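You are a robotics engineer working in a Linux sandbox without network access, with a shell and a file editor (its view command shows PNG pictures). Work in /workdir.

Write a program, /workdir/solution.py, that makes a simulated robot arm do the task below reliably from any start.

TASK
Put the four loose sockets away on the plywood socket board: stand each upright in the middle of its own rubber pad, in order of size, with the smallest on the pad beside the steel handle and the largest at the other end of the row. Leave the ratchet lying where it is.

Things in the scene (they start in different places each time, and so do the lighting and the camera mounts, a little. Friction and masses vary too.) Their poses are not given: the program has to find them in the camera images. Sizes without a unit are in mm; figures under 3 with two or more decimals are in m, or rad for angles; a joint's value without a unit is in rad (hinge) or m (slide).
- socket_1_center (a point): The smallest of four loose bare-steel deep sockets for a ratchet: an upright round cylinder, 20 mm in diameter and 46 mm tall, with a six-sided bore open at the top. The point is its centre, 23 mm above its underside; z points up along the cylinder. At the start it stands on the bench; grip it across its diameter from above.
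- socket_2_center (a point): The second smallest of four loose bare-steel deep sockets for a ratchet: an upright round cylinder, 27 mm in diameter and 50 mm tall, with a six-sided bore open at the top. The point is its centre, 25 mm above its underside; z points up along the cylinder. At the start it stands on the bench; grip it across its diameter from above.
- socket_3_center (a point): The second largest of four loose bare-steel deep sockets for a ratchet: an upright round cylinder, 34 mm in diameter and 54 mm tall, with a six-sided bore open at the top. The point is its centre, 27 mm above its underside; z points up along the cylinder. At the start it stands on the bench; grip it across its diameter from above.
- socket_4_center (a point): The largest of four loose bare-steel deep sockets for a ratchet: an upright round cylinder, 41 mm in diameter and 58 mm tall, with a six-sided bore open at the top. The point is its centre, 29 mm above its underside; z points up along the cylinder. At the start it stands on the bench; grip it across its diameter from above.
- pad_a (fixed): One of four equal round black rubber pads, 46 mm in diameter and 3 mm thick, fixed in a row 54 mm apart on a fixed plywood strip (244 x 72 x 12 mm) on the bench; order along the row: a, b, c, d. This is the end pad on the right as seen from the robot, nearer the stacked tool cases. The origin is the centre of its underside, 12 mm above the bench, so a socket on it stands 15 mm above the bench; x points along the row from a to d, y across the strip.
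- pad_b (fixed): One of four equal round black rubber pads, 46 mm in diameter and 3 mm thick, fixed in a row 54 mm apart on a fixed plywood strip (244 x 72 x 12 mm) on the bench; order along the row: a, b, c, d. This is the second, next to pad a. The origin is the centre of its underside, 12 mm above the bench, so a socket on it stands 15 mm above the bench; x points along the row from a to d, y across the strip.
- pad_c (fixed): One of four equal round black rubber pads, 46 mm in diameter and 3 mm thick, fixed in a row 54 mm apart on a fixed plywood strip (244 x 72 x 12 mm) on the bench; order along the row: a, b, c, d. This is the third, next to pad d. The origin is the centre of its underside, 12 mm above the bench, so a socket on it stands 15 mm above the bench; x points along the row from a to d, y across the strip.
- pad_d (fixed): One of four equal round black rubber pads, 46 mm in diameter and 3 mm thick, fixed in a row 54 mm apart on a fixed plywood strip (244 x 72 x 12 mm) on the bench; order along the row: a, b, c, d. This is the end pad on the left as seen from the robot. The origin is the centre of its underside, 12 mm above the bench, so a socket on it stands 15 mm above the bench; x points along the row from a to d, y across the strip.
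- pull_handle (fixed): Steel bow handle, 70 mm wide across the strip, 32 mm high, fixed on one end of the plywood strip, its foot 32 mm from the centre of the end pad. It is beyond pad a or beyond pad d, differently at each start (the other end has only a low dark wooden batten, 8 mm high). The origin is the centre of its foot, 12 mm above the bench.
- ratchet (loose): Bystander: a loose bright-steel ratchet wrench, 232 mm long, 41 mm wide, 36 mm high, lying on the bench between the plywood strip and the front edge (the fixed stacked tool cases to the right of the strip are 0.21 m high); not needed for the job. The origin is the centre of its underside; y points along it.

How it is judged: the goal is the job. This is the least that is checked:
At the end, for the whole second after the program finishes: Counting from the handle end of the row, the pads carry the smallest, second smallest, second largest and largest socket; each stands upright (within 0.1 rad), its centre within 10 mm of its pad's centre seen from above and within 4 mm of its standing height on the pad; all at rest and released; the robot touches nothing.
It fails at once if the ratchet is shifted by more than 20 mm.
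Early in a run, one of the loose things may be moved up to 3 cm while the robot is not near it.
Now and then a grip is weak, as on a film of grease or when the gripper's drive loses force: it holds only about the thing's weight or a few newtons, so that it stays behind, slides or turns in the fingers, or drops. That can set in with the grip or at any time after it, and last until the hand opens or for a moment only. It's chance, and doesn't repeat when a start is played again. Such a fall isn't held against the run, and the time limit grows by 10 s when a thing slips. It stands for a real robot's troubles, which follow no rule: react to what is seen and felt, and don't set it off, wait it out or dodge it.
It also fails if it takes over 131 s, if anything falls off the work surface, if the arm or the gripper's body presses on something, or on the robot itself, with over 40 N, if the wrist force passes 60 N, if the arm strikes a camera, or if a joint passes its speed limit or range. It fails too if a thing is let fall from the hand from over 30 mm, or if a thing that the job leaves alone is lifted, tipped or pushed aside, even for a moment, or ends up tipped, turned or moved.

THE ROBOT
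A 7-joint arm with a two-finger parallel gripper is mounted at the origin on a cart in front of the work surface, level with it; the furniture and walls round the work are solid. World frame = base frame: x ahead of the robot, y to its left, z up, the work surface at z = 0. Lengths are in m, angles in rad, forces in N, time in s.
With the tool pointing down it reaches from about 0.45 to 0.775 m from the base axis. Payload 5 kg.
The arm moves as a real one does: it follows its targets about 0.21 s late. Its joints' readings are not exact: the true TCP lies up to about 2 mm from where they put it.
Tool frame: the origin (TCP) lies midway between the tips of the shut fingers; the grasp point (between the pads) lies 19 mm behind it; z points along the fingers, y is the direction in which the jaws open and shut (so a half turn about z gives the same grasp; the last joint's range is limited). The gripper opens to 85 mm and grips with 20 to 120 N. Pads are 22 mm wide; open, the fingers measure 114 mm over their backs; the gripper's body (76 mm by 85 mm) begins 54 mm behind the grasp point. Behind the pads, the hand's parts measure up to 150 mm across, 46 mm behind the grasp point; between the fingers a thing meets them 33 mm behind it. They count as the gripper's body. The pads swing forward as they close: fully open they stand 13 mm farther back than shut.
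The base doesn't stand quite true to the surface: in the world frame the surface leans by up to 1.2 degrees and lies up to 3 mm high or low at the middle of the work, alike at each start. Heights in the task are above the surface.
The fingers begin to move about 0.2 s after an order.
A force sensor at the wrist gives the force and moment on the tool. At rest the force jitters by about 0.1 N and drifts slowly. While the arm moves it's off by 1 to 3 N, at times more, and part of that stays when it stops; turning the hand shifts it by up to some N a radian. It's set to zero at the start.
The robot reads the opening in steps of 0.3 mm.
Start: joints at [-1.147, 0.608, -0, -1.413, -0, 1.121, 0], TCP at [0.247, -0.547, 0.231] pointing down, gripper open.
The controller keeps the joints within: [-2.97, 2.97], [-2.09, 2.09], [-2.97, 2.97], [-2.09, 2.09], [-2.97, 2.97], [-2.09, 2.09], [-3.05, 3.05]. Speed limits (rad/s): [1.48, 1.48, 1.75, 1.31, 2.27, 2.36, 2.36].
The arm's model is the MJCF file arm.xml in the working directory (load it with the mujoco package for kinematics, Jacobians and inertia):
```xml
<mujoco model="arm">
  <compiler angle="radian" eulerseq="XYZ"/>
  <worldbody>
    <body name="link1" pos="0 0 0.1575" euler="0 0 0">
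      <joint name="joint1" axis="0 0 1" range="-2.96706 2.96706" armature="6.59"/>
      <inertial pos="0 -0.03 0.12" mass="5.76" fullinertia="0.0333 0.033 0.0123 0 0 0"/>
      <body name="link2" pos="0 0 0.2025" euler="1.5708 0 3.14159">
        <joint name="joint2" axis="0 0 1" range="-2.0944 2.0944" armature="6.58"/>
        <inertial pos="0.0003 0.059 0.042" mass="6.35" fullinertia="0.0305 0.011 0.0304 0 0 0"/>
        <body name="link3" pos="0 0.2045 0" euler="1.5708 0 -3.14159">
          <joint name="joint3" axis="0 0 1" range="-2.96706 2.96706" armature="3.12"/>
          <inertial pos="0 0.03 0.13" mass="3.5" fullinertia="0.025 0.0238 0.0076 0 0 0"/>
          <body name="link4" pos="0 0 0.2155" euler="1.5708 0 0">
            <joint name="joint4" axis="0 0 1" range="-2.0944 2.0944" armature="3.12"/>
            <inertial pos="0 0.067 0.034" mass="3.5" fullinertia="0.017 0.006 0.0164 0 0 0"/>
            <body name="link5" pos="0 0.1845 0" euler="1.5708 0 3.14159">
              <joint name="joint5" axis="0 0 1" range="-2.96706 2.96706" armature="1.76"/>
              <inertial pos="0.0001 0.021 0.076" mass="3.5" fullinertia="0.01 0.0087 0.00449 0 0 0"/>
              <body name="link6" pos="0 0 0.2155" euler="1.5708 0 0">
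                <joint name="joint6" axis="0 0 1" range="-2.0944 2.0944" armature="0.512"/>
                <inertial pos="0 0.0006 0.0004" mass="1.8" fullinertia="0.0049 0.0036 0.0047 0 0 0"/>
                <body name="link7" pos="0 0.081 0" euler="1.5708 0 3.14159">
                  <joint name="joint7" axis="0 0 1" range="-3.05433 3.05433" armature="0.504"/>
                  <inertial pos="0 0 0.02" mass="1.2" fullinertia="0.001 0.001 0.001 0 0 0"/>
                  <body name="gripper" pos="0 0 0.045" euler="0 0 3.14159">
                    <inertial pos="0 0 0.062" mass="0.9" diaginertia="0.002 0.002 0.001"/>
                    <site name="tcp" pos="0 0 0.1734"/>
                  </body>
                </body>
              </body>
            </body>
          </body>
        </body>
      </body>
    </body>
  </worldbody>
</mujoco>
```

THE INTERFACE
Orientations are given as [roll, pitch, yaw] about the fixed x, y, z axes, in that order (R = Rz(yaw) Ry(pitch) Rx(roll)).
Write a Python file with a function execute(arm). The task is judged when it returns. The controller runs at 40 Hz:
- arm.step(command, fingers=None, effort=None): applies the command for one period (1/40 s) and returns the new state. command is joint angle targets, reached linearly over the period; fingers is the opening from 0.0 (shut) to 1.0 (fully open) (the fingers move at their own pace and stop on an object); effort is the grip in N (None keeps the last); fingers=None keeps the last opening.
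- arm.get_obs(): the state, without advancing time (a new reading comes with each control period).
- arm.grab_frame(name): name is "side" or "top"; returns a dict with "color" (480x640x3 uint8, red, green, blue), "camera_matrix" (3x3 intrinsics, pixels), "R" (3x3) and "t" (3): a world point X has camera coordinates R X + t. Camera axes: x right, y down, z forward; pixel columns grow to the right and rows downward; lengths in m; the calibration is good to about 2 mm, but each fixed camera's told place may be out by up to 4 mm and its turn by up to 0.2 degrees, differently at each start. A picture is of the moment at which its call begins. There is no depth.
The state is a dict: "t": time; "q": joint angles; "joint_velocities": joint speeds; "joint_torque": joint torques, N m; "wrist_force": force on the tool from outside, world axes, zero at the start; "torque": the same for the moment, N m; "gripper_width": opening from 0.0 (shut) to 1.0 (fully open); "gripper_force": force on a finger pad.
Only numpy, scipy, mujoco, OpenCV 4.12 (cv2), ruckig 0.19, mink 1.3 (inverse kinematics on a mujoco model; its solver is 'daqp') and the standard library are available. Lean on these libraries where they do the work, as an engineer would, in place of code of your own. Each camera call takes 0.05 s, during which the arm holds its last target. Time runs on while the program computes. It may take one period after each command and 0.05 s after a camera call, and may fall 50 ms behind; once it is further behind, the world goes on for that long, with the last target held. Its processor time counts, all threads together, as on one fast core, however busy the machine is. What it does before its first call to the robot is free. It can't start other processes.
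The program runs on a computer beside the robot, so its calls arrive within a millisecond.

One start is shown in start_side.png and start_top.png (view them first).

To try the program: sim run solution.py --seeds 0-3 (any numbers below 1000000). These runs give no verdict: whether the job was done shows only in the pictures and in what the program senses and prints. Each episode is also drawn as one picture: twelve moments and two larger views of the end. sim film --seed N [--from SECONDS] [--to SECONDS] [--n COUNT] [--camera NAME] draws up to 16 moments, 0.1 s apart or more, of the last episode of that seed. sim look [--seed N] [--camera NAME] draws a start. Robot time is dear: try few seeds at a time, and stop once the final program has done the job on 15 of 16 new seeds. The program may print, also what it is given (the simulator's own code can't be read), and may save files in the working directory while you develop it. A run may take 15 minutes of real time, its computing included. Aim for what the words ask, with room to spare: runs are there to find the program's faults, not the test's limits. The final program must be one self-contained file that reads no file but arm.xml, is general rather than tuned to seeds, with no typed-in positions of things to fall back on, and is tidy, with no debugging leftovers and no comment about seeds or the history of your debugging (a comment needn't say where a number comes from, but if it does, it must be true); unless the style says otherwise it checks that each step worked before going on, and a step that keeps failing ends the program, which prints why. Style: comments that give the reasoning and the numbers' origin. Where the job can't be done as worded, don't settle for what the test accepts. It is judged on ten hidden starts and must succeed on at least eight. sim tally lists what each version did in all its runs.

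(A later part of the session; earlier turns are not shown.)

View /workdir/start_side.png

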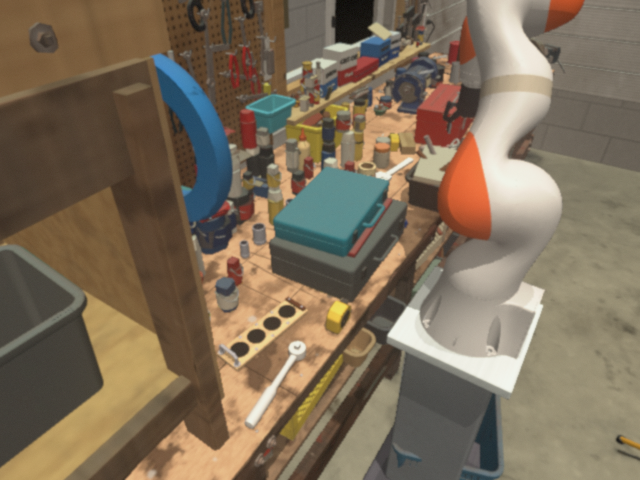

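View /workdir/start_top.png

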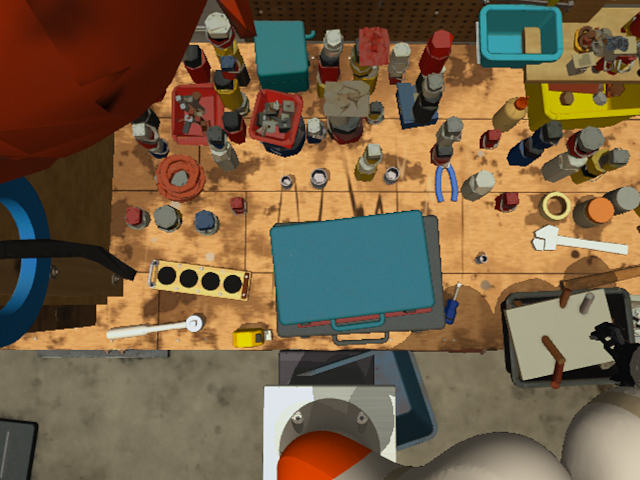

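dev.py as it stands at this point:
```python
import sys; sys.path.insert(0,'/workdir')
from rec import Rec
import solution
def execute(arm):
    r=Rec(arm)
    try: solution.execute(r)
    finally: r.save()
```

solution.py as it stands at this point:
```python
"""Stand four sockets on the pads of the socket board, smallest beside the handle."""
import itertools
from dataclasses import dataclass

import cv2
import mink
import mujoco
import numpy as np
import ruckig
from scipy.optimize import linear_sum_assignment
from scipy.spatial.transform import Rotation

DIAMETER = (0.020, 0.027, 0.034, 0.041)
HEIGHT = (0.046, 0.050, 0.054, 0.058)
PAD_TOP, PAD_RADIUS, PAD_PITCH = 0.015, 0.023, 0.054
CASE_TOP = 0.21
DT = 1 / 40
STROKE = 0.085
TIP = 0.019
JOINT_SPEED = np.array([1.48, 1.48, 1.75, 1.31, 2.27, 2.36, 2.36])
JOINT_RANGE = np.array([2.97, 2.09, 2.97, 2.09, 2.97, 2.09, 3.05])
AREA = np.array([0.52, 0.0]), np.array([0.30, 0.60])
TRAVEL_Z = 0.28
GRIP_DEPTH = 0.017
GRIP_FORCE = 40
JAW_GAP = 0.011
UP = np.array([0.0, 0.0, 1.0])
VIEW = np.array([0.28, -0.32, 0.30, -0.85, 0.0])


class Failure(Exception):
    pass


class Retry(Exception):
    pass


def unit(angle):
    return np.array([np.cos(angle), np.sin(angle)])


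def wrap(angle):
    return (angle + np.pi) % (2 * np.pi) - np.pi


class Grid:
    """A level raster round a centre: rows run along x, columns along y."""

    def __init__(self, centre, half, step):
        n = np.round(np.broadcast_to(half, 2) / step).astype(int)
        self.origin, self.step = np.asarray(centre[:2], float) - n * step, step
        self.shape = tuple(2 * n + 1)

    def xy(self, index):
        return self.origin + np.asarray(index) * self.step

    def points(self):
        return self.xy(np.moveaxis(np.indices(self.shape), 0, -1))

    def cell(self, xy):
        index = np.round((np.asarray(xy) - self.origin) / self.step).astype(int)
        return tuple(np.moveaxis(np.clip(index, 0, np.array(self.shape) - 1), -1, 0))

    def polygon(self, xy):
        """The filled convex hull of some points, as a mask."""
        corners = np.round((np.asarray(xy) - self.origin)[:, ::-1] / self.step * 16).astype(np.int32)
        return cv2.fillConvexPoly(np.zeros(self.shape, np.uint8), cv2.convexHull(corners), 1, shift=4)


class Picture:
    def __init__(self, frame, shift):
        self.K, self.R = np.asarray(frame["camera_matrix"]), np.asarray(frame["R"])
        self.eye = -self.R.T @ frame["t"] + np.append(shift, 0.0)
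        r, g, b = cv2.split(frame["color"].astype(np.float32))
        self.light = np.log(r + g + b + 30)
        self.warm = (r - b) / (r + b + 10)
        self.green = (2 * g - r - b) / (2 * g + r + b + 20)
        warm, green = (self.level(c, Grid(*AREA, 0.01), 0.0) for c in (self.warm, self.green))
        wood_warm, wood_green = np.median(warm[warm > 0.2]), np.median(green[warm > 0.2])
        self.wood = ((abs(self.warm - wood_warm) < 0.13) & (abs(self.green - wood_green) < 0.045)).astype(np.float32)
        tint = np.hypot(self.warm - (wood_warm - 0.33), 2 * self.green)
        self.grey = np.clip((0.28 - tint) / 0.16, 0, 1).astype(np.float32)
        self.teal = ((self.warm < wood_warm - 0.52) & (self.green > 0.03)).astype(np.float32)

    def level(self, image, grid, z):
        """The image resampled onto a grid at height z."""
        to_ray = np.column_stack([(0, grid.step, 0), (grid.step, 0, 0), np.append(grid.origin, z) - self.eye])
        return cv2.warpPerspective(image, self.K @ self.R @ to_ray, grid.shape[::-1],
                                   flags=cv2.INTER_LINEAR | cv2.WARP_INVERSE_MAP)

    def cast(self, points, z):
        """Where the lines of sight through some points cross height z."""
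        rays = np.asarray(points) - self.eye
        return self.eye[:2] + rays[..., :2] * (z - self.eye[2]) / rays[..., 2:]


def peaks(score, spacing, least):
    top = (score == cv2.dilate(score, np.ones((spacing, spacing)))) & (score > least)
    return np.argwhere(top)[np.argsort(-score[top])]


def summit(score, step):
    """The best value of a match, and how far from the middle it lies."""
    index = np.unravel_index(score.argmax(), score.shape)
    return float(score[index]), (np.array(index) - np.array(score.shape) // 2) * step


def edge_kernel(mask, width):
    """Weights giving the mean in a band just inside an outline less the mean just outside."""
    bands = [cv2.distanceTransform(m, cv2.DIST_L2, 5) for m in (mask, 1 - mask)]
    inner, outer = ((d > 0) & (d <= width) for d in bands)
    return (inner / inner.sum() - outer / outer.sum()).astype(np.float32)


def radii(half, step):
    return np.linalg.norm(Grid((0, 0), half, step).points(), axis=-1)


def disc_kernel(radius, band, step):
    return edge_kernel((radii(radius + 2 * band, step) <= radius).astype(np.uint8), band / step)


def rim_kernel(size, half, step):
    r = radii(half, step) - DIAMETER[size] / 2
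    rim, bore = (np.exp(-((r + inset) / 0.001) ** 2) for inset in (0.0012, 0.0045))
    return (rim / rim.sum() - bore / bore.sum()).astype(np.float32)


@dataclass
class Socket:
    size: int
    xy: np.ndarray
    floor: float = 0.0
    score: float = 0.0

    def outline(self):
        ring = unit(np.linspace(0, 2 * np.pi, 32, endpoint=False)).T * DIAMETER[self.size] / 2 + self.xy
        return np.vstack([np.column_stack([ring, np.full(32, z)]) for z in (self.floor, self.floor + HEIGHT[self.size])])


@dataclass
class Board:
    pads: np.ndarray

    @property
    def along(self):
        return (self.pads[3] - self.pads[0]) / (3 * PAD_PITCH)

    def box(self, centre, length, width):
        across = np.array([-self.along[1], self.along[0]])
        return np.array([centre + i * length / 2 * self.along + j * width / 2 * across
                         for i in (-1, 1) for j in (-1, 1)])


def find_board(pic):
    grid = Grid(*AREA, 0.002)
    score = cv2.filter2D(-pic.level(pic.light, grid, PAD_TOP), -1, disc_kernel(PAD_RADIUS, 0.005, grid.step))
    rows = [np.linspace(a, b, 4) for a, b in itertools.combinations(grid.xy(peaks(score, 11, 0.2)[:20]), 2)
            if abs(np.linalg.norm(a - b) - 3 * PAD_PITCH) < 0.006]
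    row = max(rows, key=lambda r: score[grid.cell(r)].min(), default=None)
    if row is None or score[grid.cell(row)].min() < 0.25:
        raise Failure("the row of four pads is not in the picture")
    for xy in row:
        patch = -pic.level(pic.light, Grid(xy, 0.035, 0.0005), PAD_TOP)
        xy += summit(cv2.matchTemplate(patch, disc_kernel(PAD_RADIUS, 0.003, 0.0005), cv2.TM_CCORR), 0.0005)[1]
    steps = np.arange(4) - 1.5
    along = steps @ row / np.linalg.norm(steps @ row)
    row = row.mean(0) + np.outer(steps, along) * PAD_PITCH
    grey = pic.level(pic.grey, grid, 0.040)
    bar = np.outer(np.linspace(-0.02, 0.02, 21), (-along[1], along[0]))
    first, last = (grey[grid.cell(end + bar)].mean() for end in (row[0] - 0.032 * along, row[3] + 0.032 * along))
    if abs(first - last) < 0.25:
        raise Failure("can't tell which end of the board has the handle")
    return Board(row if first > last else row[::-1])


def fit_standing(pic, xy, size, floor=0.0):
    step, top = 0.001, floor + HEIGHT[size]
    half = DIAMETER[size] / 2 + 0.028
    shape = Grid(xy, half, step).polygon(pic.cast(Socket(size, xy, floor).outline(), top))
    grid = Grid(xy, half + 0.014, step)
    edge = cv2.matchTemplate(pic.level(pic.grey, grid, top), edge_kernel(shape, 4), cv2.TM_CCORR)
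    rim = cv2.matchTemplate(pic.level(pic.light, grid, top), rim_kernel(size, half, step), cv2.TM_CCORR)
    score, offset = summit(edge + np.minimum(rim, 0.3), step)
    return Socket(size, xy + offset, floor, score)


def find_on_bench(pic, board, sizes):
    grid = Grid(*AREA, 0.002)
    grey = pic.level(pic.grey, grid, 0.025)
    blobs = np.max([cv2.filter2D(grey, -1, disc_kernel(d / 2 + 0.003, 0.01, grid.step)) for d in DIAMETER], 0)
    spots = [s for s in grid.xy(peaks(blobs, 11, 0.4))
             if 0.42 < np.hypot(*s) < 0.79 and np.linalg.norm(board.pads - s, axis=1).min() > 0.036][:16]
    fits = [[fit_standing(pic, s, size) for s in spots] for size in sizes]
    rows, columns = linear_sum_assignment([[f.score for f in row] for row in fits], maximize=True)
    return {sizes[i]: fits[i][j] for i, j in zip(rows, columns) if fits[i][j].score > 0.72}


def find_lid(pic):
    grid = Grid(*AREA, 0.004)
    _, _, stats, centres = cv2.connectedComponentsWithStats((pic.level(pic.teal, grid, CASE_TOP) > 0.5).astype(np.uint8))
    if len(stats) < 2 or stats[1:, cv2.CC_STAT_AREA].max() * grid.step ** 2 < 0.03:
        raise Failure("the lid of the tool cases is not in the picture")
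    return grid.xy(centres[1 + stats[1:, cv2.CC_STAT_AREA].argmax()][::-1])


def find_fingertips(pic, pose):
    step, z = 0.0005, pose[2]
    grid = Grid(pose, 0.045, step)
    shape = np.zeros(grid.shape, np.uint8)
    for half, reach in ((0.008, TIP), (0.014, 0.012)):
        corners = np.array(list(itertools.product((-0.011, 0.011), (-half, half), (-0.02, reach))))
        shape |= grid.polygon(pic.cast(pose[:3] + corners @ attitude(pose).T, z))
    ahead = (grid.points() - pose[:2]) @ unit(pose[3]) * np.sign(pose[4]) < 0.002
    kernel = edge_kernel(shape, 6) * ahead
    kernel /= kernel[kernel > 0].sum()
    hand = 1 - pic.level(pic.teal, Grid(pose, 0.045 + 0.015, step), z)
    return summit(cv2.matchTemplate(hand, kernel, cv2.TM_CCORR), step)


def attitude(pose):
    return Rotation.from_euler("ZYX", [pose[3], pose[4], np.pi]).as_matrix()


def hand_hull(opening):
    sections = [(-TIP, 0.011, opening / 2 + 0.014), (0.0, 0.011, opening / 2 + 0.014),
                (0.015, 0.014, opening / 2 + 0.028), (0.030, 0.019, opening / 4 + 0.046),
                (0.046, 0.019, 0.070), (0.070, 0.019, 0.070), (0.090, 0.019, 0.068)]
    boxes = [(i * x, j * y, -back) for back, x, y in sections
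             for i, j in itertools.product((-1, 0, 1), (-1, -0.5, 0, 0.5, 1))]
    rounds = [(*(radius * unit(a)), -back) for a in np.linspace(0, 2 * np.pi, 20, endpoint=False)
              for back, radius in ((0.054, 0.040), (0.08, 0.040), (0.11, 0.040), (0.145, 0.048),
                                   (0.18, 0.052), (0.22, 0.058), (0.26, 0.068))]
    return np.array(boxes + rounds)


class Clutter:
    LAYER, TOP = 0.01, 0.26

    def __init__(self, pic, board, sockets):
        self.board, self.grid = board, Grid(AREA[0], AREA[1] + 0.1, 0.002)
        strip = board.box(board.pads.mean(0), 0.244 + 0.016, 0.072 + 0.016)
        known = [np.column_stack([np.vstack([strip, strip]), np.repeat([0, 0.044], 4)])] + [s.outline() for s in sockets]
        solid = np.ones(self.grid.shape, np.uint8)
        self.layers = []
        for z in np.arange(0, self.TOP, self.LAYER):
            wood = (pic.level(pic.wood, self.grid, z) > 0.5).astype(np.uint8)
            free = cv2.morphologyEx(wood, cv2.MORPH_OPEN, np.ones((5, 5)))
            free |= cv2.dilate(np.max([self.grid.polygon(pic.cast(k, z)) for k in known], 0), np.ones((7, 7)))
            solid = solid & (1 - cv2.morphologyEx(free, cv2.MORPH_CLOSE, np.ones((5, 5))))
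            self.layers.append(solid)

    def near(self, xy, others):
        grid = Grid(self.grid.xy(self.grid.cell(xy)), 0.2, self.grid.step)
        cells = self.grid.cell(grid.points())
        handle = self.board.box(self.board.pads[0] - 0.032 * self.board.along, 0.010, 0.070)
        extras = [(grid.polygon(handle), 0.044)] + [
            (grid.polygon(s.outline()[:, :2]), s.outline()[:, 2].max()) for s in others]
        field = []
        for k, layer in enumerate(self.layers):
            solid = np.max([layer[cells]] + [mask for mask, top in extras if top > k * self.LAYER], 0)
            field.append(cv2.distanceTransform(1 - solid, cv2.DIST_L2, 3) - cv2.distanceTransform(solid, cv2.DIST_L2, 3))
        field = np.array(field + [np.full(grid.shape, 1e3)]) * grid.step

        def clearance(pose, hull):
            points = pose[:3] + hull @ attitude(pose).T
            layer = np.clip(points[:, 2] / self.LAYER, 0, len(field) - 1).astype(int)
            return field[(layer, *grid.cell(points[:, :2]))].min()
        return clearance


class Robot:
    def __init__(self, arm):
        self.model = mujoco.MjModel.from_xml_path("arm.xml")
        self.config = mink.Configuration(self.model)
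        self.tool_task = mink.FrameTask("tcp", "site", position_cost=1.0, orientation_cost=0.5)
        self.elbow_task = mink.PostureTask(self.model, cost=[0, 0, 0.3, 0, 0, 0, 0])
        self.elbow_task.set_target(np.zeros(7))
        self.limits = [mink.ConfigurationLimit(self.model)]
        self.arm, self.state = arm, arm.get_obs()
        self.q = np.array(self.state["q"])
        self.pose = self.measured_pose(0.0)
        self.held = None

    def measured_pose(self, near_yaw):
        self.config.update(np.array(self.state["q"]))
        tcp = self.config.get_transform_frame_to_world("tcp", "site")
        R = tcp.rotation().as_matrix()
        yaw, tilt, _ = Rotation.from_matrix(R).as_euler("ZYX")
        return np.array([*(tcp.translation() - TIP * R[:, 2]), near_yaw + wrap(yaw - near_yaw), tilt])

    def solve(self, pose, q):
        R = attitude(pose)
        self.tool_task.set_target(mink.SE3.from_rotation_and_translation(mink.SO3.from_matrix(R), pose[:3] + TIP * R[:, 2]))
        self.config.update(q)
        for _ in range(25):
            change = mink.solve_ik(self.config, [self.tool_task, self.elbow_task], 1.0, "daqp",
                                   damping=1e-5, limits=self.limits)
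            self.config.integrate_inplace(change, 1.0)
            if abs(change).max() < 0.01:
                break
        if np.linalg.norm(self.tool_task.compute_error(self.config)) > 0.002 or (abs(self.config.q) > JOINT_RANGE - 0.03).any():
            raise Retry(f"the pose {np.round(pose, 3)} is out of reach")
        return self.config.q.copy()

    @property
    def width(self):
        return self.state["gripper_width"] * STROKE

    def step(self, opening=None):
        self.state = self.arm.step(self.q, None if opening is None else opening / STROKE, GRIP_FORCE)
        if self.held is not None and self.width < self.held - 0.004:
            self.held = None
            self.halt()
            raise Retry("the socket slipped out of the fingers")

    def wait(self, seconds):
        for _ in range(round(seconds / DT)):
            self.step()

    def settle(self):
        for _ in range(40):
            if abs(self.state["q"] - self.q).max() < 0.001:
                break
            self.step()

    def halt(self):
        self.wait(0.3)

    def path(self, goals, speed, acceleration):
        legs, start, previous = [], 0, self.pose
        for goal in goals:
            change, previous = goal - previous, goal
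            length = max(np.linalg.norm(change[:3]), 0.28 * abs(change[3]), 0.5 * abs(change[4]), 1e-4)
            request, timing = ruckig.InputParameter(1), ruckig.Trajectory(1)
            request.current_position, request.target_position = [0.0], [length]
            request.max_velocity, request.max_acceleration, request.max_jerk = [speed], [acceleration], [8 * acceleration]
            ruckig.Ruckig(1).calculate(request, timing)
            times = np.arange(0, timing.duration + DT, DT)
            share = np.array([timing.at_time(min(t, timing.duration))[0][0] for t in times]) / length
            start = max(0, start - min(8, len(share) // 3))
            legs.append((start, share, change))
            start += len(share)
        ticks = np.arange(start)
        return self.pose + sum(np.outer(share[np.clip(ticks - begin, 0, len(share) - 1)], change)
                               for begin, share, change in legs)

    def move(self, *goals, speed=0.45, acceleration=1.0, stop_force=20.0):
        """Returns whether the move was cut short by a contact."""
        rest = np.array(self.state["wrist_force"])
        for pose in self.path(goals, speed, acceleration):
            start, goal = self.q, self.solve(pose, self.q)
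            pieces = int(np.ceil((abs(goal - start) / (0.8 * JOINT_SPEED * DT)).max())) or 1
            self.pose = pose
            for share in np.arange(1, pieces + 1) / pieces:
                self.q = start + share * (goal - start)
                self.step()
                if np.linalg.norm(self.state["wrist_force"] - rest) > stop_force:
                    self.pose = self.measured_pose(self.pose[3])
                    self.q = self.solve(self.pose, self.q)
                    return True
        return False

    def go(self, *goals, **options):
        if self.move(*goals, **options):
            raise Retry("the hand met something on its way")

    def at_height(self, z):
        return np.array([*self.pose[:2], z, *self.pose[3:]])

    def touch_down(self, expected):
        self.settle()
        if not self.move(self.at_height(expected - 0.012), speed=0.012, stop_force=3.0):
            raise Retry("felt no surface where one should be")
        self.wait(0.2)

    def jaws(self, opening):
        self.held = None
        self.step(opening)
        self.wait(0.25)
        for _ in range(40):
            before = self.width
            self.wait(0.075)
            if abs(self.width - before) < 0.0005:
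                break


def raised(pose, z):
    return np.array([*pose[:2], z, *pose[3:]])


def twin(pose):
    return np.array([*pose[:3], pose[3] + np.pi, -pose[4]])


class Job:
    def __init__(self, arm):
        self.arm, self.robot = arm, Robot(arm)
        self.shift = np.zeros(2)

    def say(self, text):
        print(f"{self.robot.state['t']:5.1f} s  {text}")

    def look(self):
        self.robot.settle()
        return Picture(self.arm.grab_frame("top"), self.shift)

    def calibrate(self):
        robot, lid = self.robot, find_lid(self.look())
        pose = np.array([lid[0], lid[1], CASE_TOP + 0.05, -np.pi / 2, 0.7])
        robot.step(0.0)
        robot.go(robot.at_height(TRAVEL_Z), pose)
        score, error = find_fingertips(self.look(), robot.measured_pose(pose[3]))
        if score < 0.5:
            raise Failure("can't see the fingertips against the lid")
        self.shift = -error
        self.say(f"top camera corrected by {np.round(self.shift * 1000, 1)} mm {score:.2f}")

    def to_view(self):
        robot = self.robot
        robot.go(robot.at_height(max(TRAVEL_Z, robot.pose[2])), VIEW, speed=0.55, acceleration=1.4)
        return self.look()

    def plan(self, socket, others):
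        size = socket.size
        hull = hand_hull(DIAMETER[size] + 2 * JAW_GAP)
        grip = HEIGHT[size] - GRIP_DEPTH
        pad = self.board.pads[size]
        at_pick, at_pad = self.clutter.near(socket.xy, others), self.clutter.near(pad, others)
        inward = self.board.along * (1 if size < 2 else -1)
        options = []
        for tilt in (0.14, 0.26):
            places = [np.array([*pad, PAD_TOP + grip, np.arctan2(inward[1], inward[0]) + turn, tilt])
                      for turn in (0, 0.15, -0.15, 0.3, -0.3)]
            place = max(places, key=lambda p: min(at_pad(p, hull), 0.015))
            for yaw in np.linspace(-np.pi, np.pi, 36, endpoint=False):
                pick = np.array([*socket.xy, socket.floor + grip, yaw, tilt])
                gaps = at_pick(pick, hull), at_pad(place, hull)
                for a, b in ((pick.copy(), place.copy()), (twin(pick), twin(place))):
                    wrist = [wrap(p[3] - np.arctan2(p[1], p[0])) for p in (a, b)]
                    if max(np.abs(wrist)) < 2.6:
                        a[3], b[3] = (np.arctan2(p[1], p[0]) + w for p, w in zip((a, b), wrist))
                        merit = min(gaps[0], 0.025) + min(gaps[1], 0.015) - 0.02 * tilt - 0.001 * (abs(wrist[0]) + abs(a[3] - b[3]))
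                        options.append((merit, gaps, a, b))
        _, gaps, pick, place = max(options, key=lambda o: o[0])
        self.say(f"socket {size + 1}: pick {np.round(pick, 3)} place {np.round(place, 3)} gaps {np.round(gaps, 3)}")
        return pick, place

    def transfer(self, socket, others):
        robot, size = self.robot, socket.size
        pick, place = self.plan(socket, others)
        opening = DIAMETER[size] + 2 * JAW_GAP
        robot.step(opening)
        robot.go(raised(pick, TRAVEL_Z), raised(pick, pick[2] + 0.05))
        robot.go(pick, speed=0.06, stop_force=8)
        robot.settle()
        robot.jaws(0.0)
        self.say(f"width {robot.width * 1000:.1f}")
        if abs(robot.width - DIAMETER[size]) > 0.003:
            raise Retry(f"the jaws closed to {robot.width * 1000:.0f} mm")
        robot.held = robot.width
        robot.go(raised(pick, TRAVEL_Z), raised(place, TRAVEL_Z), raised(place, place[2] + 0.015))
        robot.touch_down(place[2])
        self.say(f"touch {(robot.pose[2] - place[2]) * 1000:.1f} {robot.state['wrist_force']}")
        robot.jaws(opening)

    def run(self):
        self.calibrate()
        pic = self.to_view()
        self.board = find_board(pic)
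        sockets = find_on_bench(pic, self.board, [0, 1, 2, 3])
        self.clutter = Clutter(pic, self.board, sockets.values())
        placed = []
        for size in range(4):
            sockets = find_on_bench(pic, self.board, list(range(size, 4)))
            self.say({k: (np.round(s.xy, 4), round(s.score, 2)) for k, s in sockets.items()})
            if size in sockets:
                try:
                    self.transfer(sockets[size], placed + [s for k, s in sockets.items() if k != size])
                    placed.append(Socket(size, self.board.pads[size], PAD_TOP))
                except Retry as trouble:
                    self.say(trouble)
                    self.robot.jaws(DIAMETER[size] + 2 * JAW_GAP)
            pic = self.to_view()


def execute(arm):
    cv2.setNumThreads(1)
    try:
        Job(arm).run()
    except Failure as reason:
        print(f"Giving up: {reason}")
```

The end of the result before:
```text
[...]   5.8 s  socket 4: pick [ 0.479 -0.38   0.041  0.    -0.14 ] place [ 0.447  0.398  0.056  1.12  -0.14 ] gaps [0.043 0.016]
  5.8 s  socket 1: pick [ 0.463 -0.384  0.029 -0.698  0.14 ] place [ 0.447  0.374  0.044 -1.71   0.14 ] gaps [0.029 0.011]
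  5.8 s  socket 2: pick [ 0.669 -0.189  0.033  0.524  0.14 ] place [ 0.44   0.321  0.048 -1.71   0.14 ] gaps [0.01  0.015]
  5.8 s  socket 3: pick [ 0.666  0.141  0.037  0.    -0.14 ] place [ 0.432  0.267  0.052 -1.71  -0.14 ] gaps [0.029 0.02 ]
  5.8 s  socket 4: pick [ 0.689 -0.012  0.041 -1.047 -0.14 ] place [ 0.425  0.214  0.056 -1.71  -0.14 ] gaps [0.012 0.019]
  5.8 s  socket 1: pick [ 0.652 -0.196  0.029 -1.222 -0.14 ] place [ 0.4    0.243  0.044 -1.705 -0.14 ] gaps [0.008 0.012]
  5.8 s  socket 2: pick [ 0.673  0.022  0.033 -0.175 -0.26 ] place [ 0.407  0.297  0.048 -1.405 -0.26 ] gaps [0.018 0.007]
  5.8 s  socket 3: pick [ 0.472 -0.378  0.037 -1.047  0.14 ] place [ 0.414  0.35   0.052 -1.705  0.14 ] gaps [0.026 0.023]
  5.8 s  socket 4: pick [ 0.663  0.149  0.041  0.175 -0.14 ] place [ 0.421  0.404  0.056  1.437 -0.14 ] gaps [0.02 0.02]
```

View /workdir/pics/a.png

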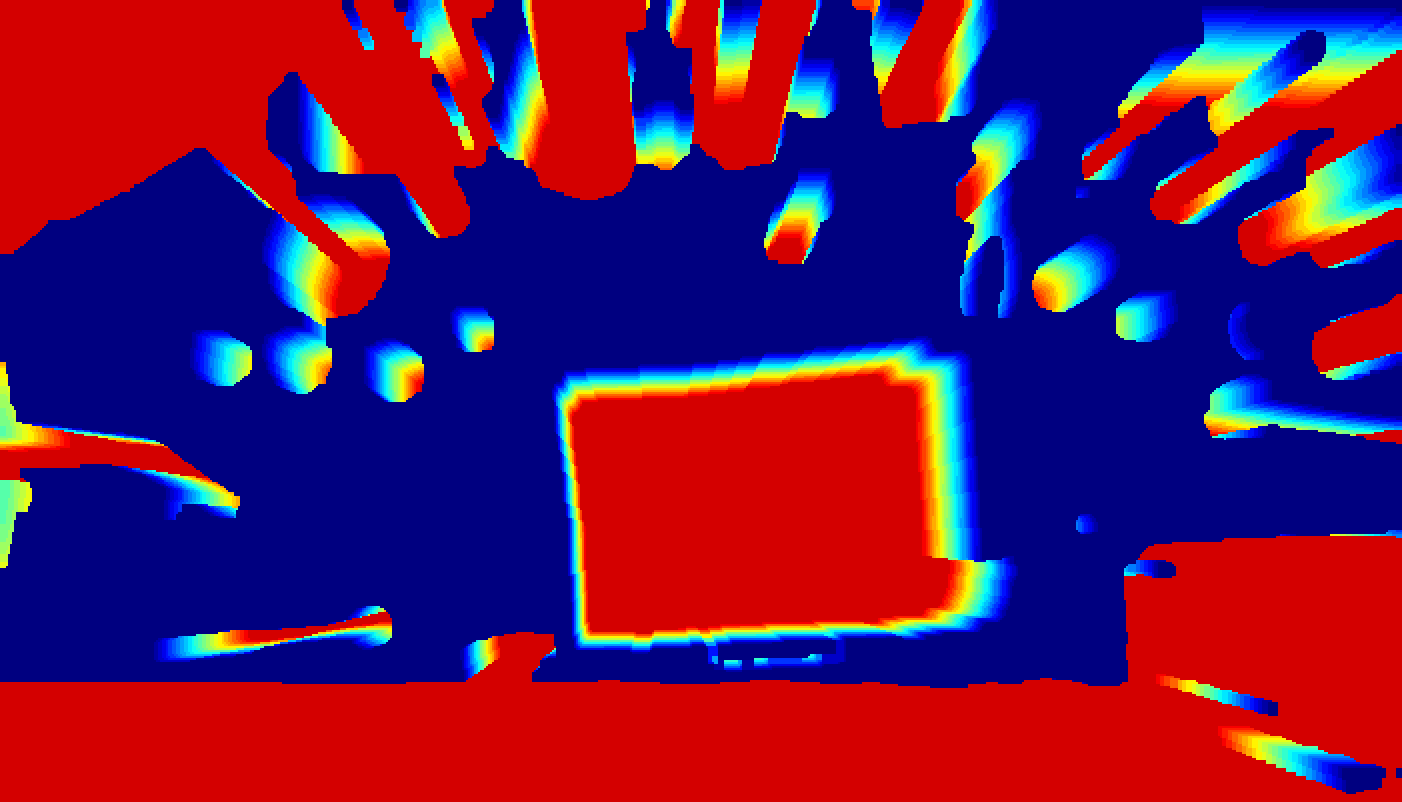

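```bash
cd /workdir; sed -i 's/if score < 0.5:/if score < 0.3:/' solution.py; time sim run dev.py --seeds 0-2
```

```text
seed 0: stopped at 18.47 s: the program stopped with an error, or used up its computing time (18.47 s, 0.28 s of it while the program computed)
  peaks (forces smoothed over 0.04 s; joint_speed as a share of its limit): {'wrist_N': 30.88, 'joint_speed': 0.73}
  printed:
    Traceback (most recent call last):
      File "/workdir/dev.py", line 6, in execute
        try: solution.execute(r)
             ~~~~~~~~~~~~~~~~^^^
      File "/workdir/solution.py", line 491, in execute
        Job(arm).run()
        ~~~~~~~~~~~~^^
      File "/workdir/solution.py", line 485, in run
        pic = self.to_view()
      File "/workdir/solution.py", line 422, in to_view
        robot.go(robot.at_height(max(TRAVEL_Z, robot.pose[2])), VIEW, speed=0.55, acceleration=1.4)
        ~~~~~~~~^^^^^^^^^^^^^^^^^^^^^^^^^^^^^^^^^^^^^^^^^^^^^^^^^^^^^^^^^^^^^^^^^^^^^^^^^^^^^^^^^^^
      File "/workdir/solution.py", line 366, in go
        if self.move(*goals, **options):
           ~~~~~~~~~^^^^^^^^^^^^^^^^^^^
      File "/workdir/solution.py", line 353, in move
        start, goal = self.q, self.solve(pose, self.q)
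                              ~~~~~~~~~~^^^^^^^^^^^^^^
      File "/workdir/solution.py", line 304, in solve
        raise Retry(f"the pose {np.round(pose, 3)} is out of reach")
    solution.Retry: the pose [ 0.358  0.049  0.286 -1.595 -0.096] is out of reach
      2.6 s  top camera corrected by [-3.  2.] mm 0.57
      4.5 s  {0: (array([ 0.662, -0.172]), 1.0), 1: (array([ 0.49 , -0.358]), 1.0), 2: (array([0.68 , 0.028]), 1.01), 3: (array([0.653, 0.133]), 1.02)}
      4.5 s  socket 1: pick [ 0.662 -0.172  0.029  0.698 -0.14 ] place [ 0.393  0.219  0.044 -1.938 -0.14 ] gaps [0.019 0.012]
      9.2 s  width 17.7
     16.4 s  touch 2.5 [-1.78601585 -0.97810456 16.18976254]
    data/r_18567948281.pkl
seed 1: stopped at 17.88 s: the program stopped with an error, or used up its computing time (17.88 s, 0.61 s of it while the program computed)
  peaks (forces smoothed over 0.04 s; joint_speed as a share of its limit): {'wrist_N': 33.54, 'joint_speed': 0.64}
  printed:
    Traceback (most recent call last):
      File "/workdir/dev.py", line 6, in execute
        try: solution.execute(r)
             ~~~~~~~~~~~~~~~~^^^
      File "/workdir/solution.py", line 491, in execute
        Job(arm).run()
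        ~~~~~~~~~~~~^^
      File "/workdir/solution.py", line 485, in run
        pic = self.to_view()
      File "/workdir/solution.py", line 422, in to_view
        robot.go(robot.at_height(max(TRAVEL_Z, robot.pose[2])), VIEW, speed=0.55, acceleration=1.4)
        ~~~~~~~~^^^^^^^^^^^^^^^^^^^^^^^^^^^^^^^^^^^^^^^^^^^^^^^^^^^^^^^^^^^^^^^^^^^^^^^^^^^^^^^^^^^
      File "/workdir/solution.py", line 366, in go
        if self.move(*goals, **options):
           ~~~~~~~~~^^^^^^^^^^^^^^^^^^^
      File "/workdir/solution.py", line 353, in move
        start, goal = self.q, self.solve(pose, self.q)
                              ~~~~~~~~~~^^^^^^^^^^^^^^
      File "/workdir/solution.py", line 304, in solve
        raise Retry(f"the pose {np.round(pose, 3)} is out of reach")
    solution.Retry: the pose [ 0.345 -0.035  0.29   0.322  0.07 ] is out of reach
      2.6 s  top camera corrected by [ 2. -0.] mm 0.55
      4.5 s  {0: (array([ 0.653, -0.183]), 1.0), 1: (array([0.665, 0.008]), 1.0), 2: (array([ 0.493, -0.374]), 0.98), 3: (array([0.666, 0.136]), 0.99)}
      4.5 s  socket 1: pick [ 0.653 -0.183  0.029  0.524  0.14 ] place [0.41  0.246 0.044 1.483 0.14 ] gaps [0.01  0.011]
      9.8 s  width 17.7
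     15.5 s  touch 2.0 [-4.00198888  0.54407992 18.81091521]
    data/r_18567507008.pkl
seed 2: stopped at 18.67 s: the program stopped with an error, or used up its computing time (18.67 s, 0.25 s of it while the program computed)
  peaks (forces smoothed over 0.04 s; joint_speed as a share of its limit): {'wrist_N': 36.81, 'joint_speed': 0.72}
  printed:
    Traceback (most recent call last):
      File "/workdir/dev.py", line 6, in execute
        try: solution.execute(r)
             ~~~~~~~~~~~~~~~~^^^
      File "/workdir/solution.py", line 491, in execute
        Job(arm).run()
        ~~~~~~~~~~~~^^
      File "/workdir/solution.py", line 485, in run
        pic = self.to_view()
      File "/workdir/solution.py", line 422, in to_view
        robot.go(robot.at_height(max(TRAVEL_Z, robot.pose[2])), VIEW, speed=0.55, acceleration=1.4)
        ~~~~~~~~^^^^^^^^^^^^^^^^^^^^^^^^^^^^^^^^^^^^^^^^^^^^^^^^^^^^^^^^^^^^^^^^^^^^^^^^^^^^^^^^^^^
      File "/workdir/solution.py", line 366, in go
        if self.move(*goals, **options):
           ~~~~~~~~~^^^^^^^^^^^^^^^^^^^
      File "/workdir/solution.py", line 353, in move
        start, goal = self.q, self.solve(pose, self.q)
                              ~~~~~~~~~~^^^^^^^^^^^^^^
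      File "/workdir/solution.py", line 304, in solve
        raise Retry(f"the pose {np.round(pose, 3)} is out of reach")
    solution.Retry: the pose [ 0.353  0.062  0.286 -1.604 -0.099] is out of reach
      2.6 s  top camera corrected by [-3.  1.] mm 0.69
      4.5 s  {0: (array([ 0.665, -0.166]), 1.0), 1: (array([ 0.46 , -0.391]), 1.01), 2: (array([0.679, 0.052]), 1.0), 3: (array([0.661, 0.144]), 0.99)}
      4.5 s  socket 1: pick [ 0.665 -0.166  0.029  0.873 -0.14 ] place [ 0.383  0.219  0.044 -1.915 -0.14 ] gaps [0.025 0.013]
      9.2 s  width 17.7
     16.7 s  touch 2.6 [-3.02415267 -0.87711509 21.50895162]
    data/r_18569441304.pkl
seed 0 drawn, picture: /workdir/pics/film_37_0.png
seed 1 drawn, picture: /workdir/pics/film_37_1.png
seed 2 drawn, picture: /workdir/pics/film_37_2.png
3 run

real	0m39.241s
user	0m0.026s
sys	0m0.013s
```

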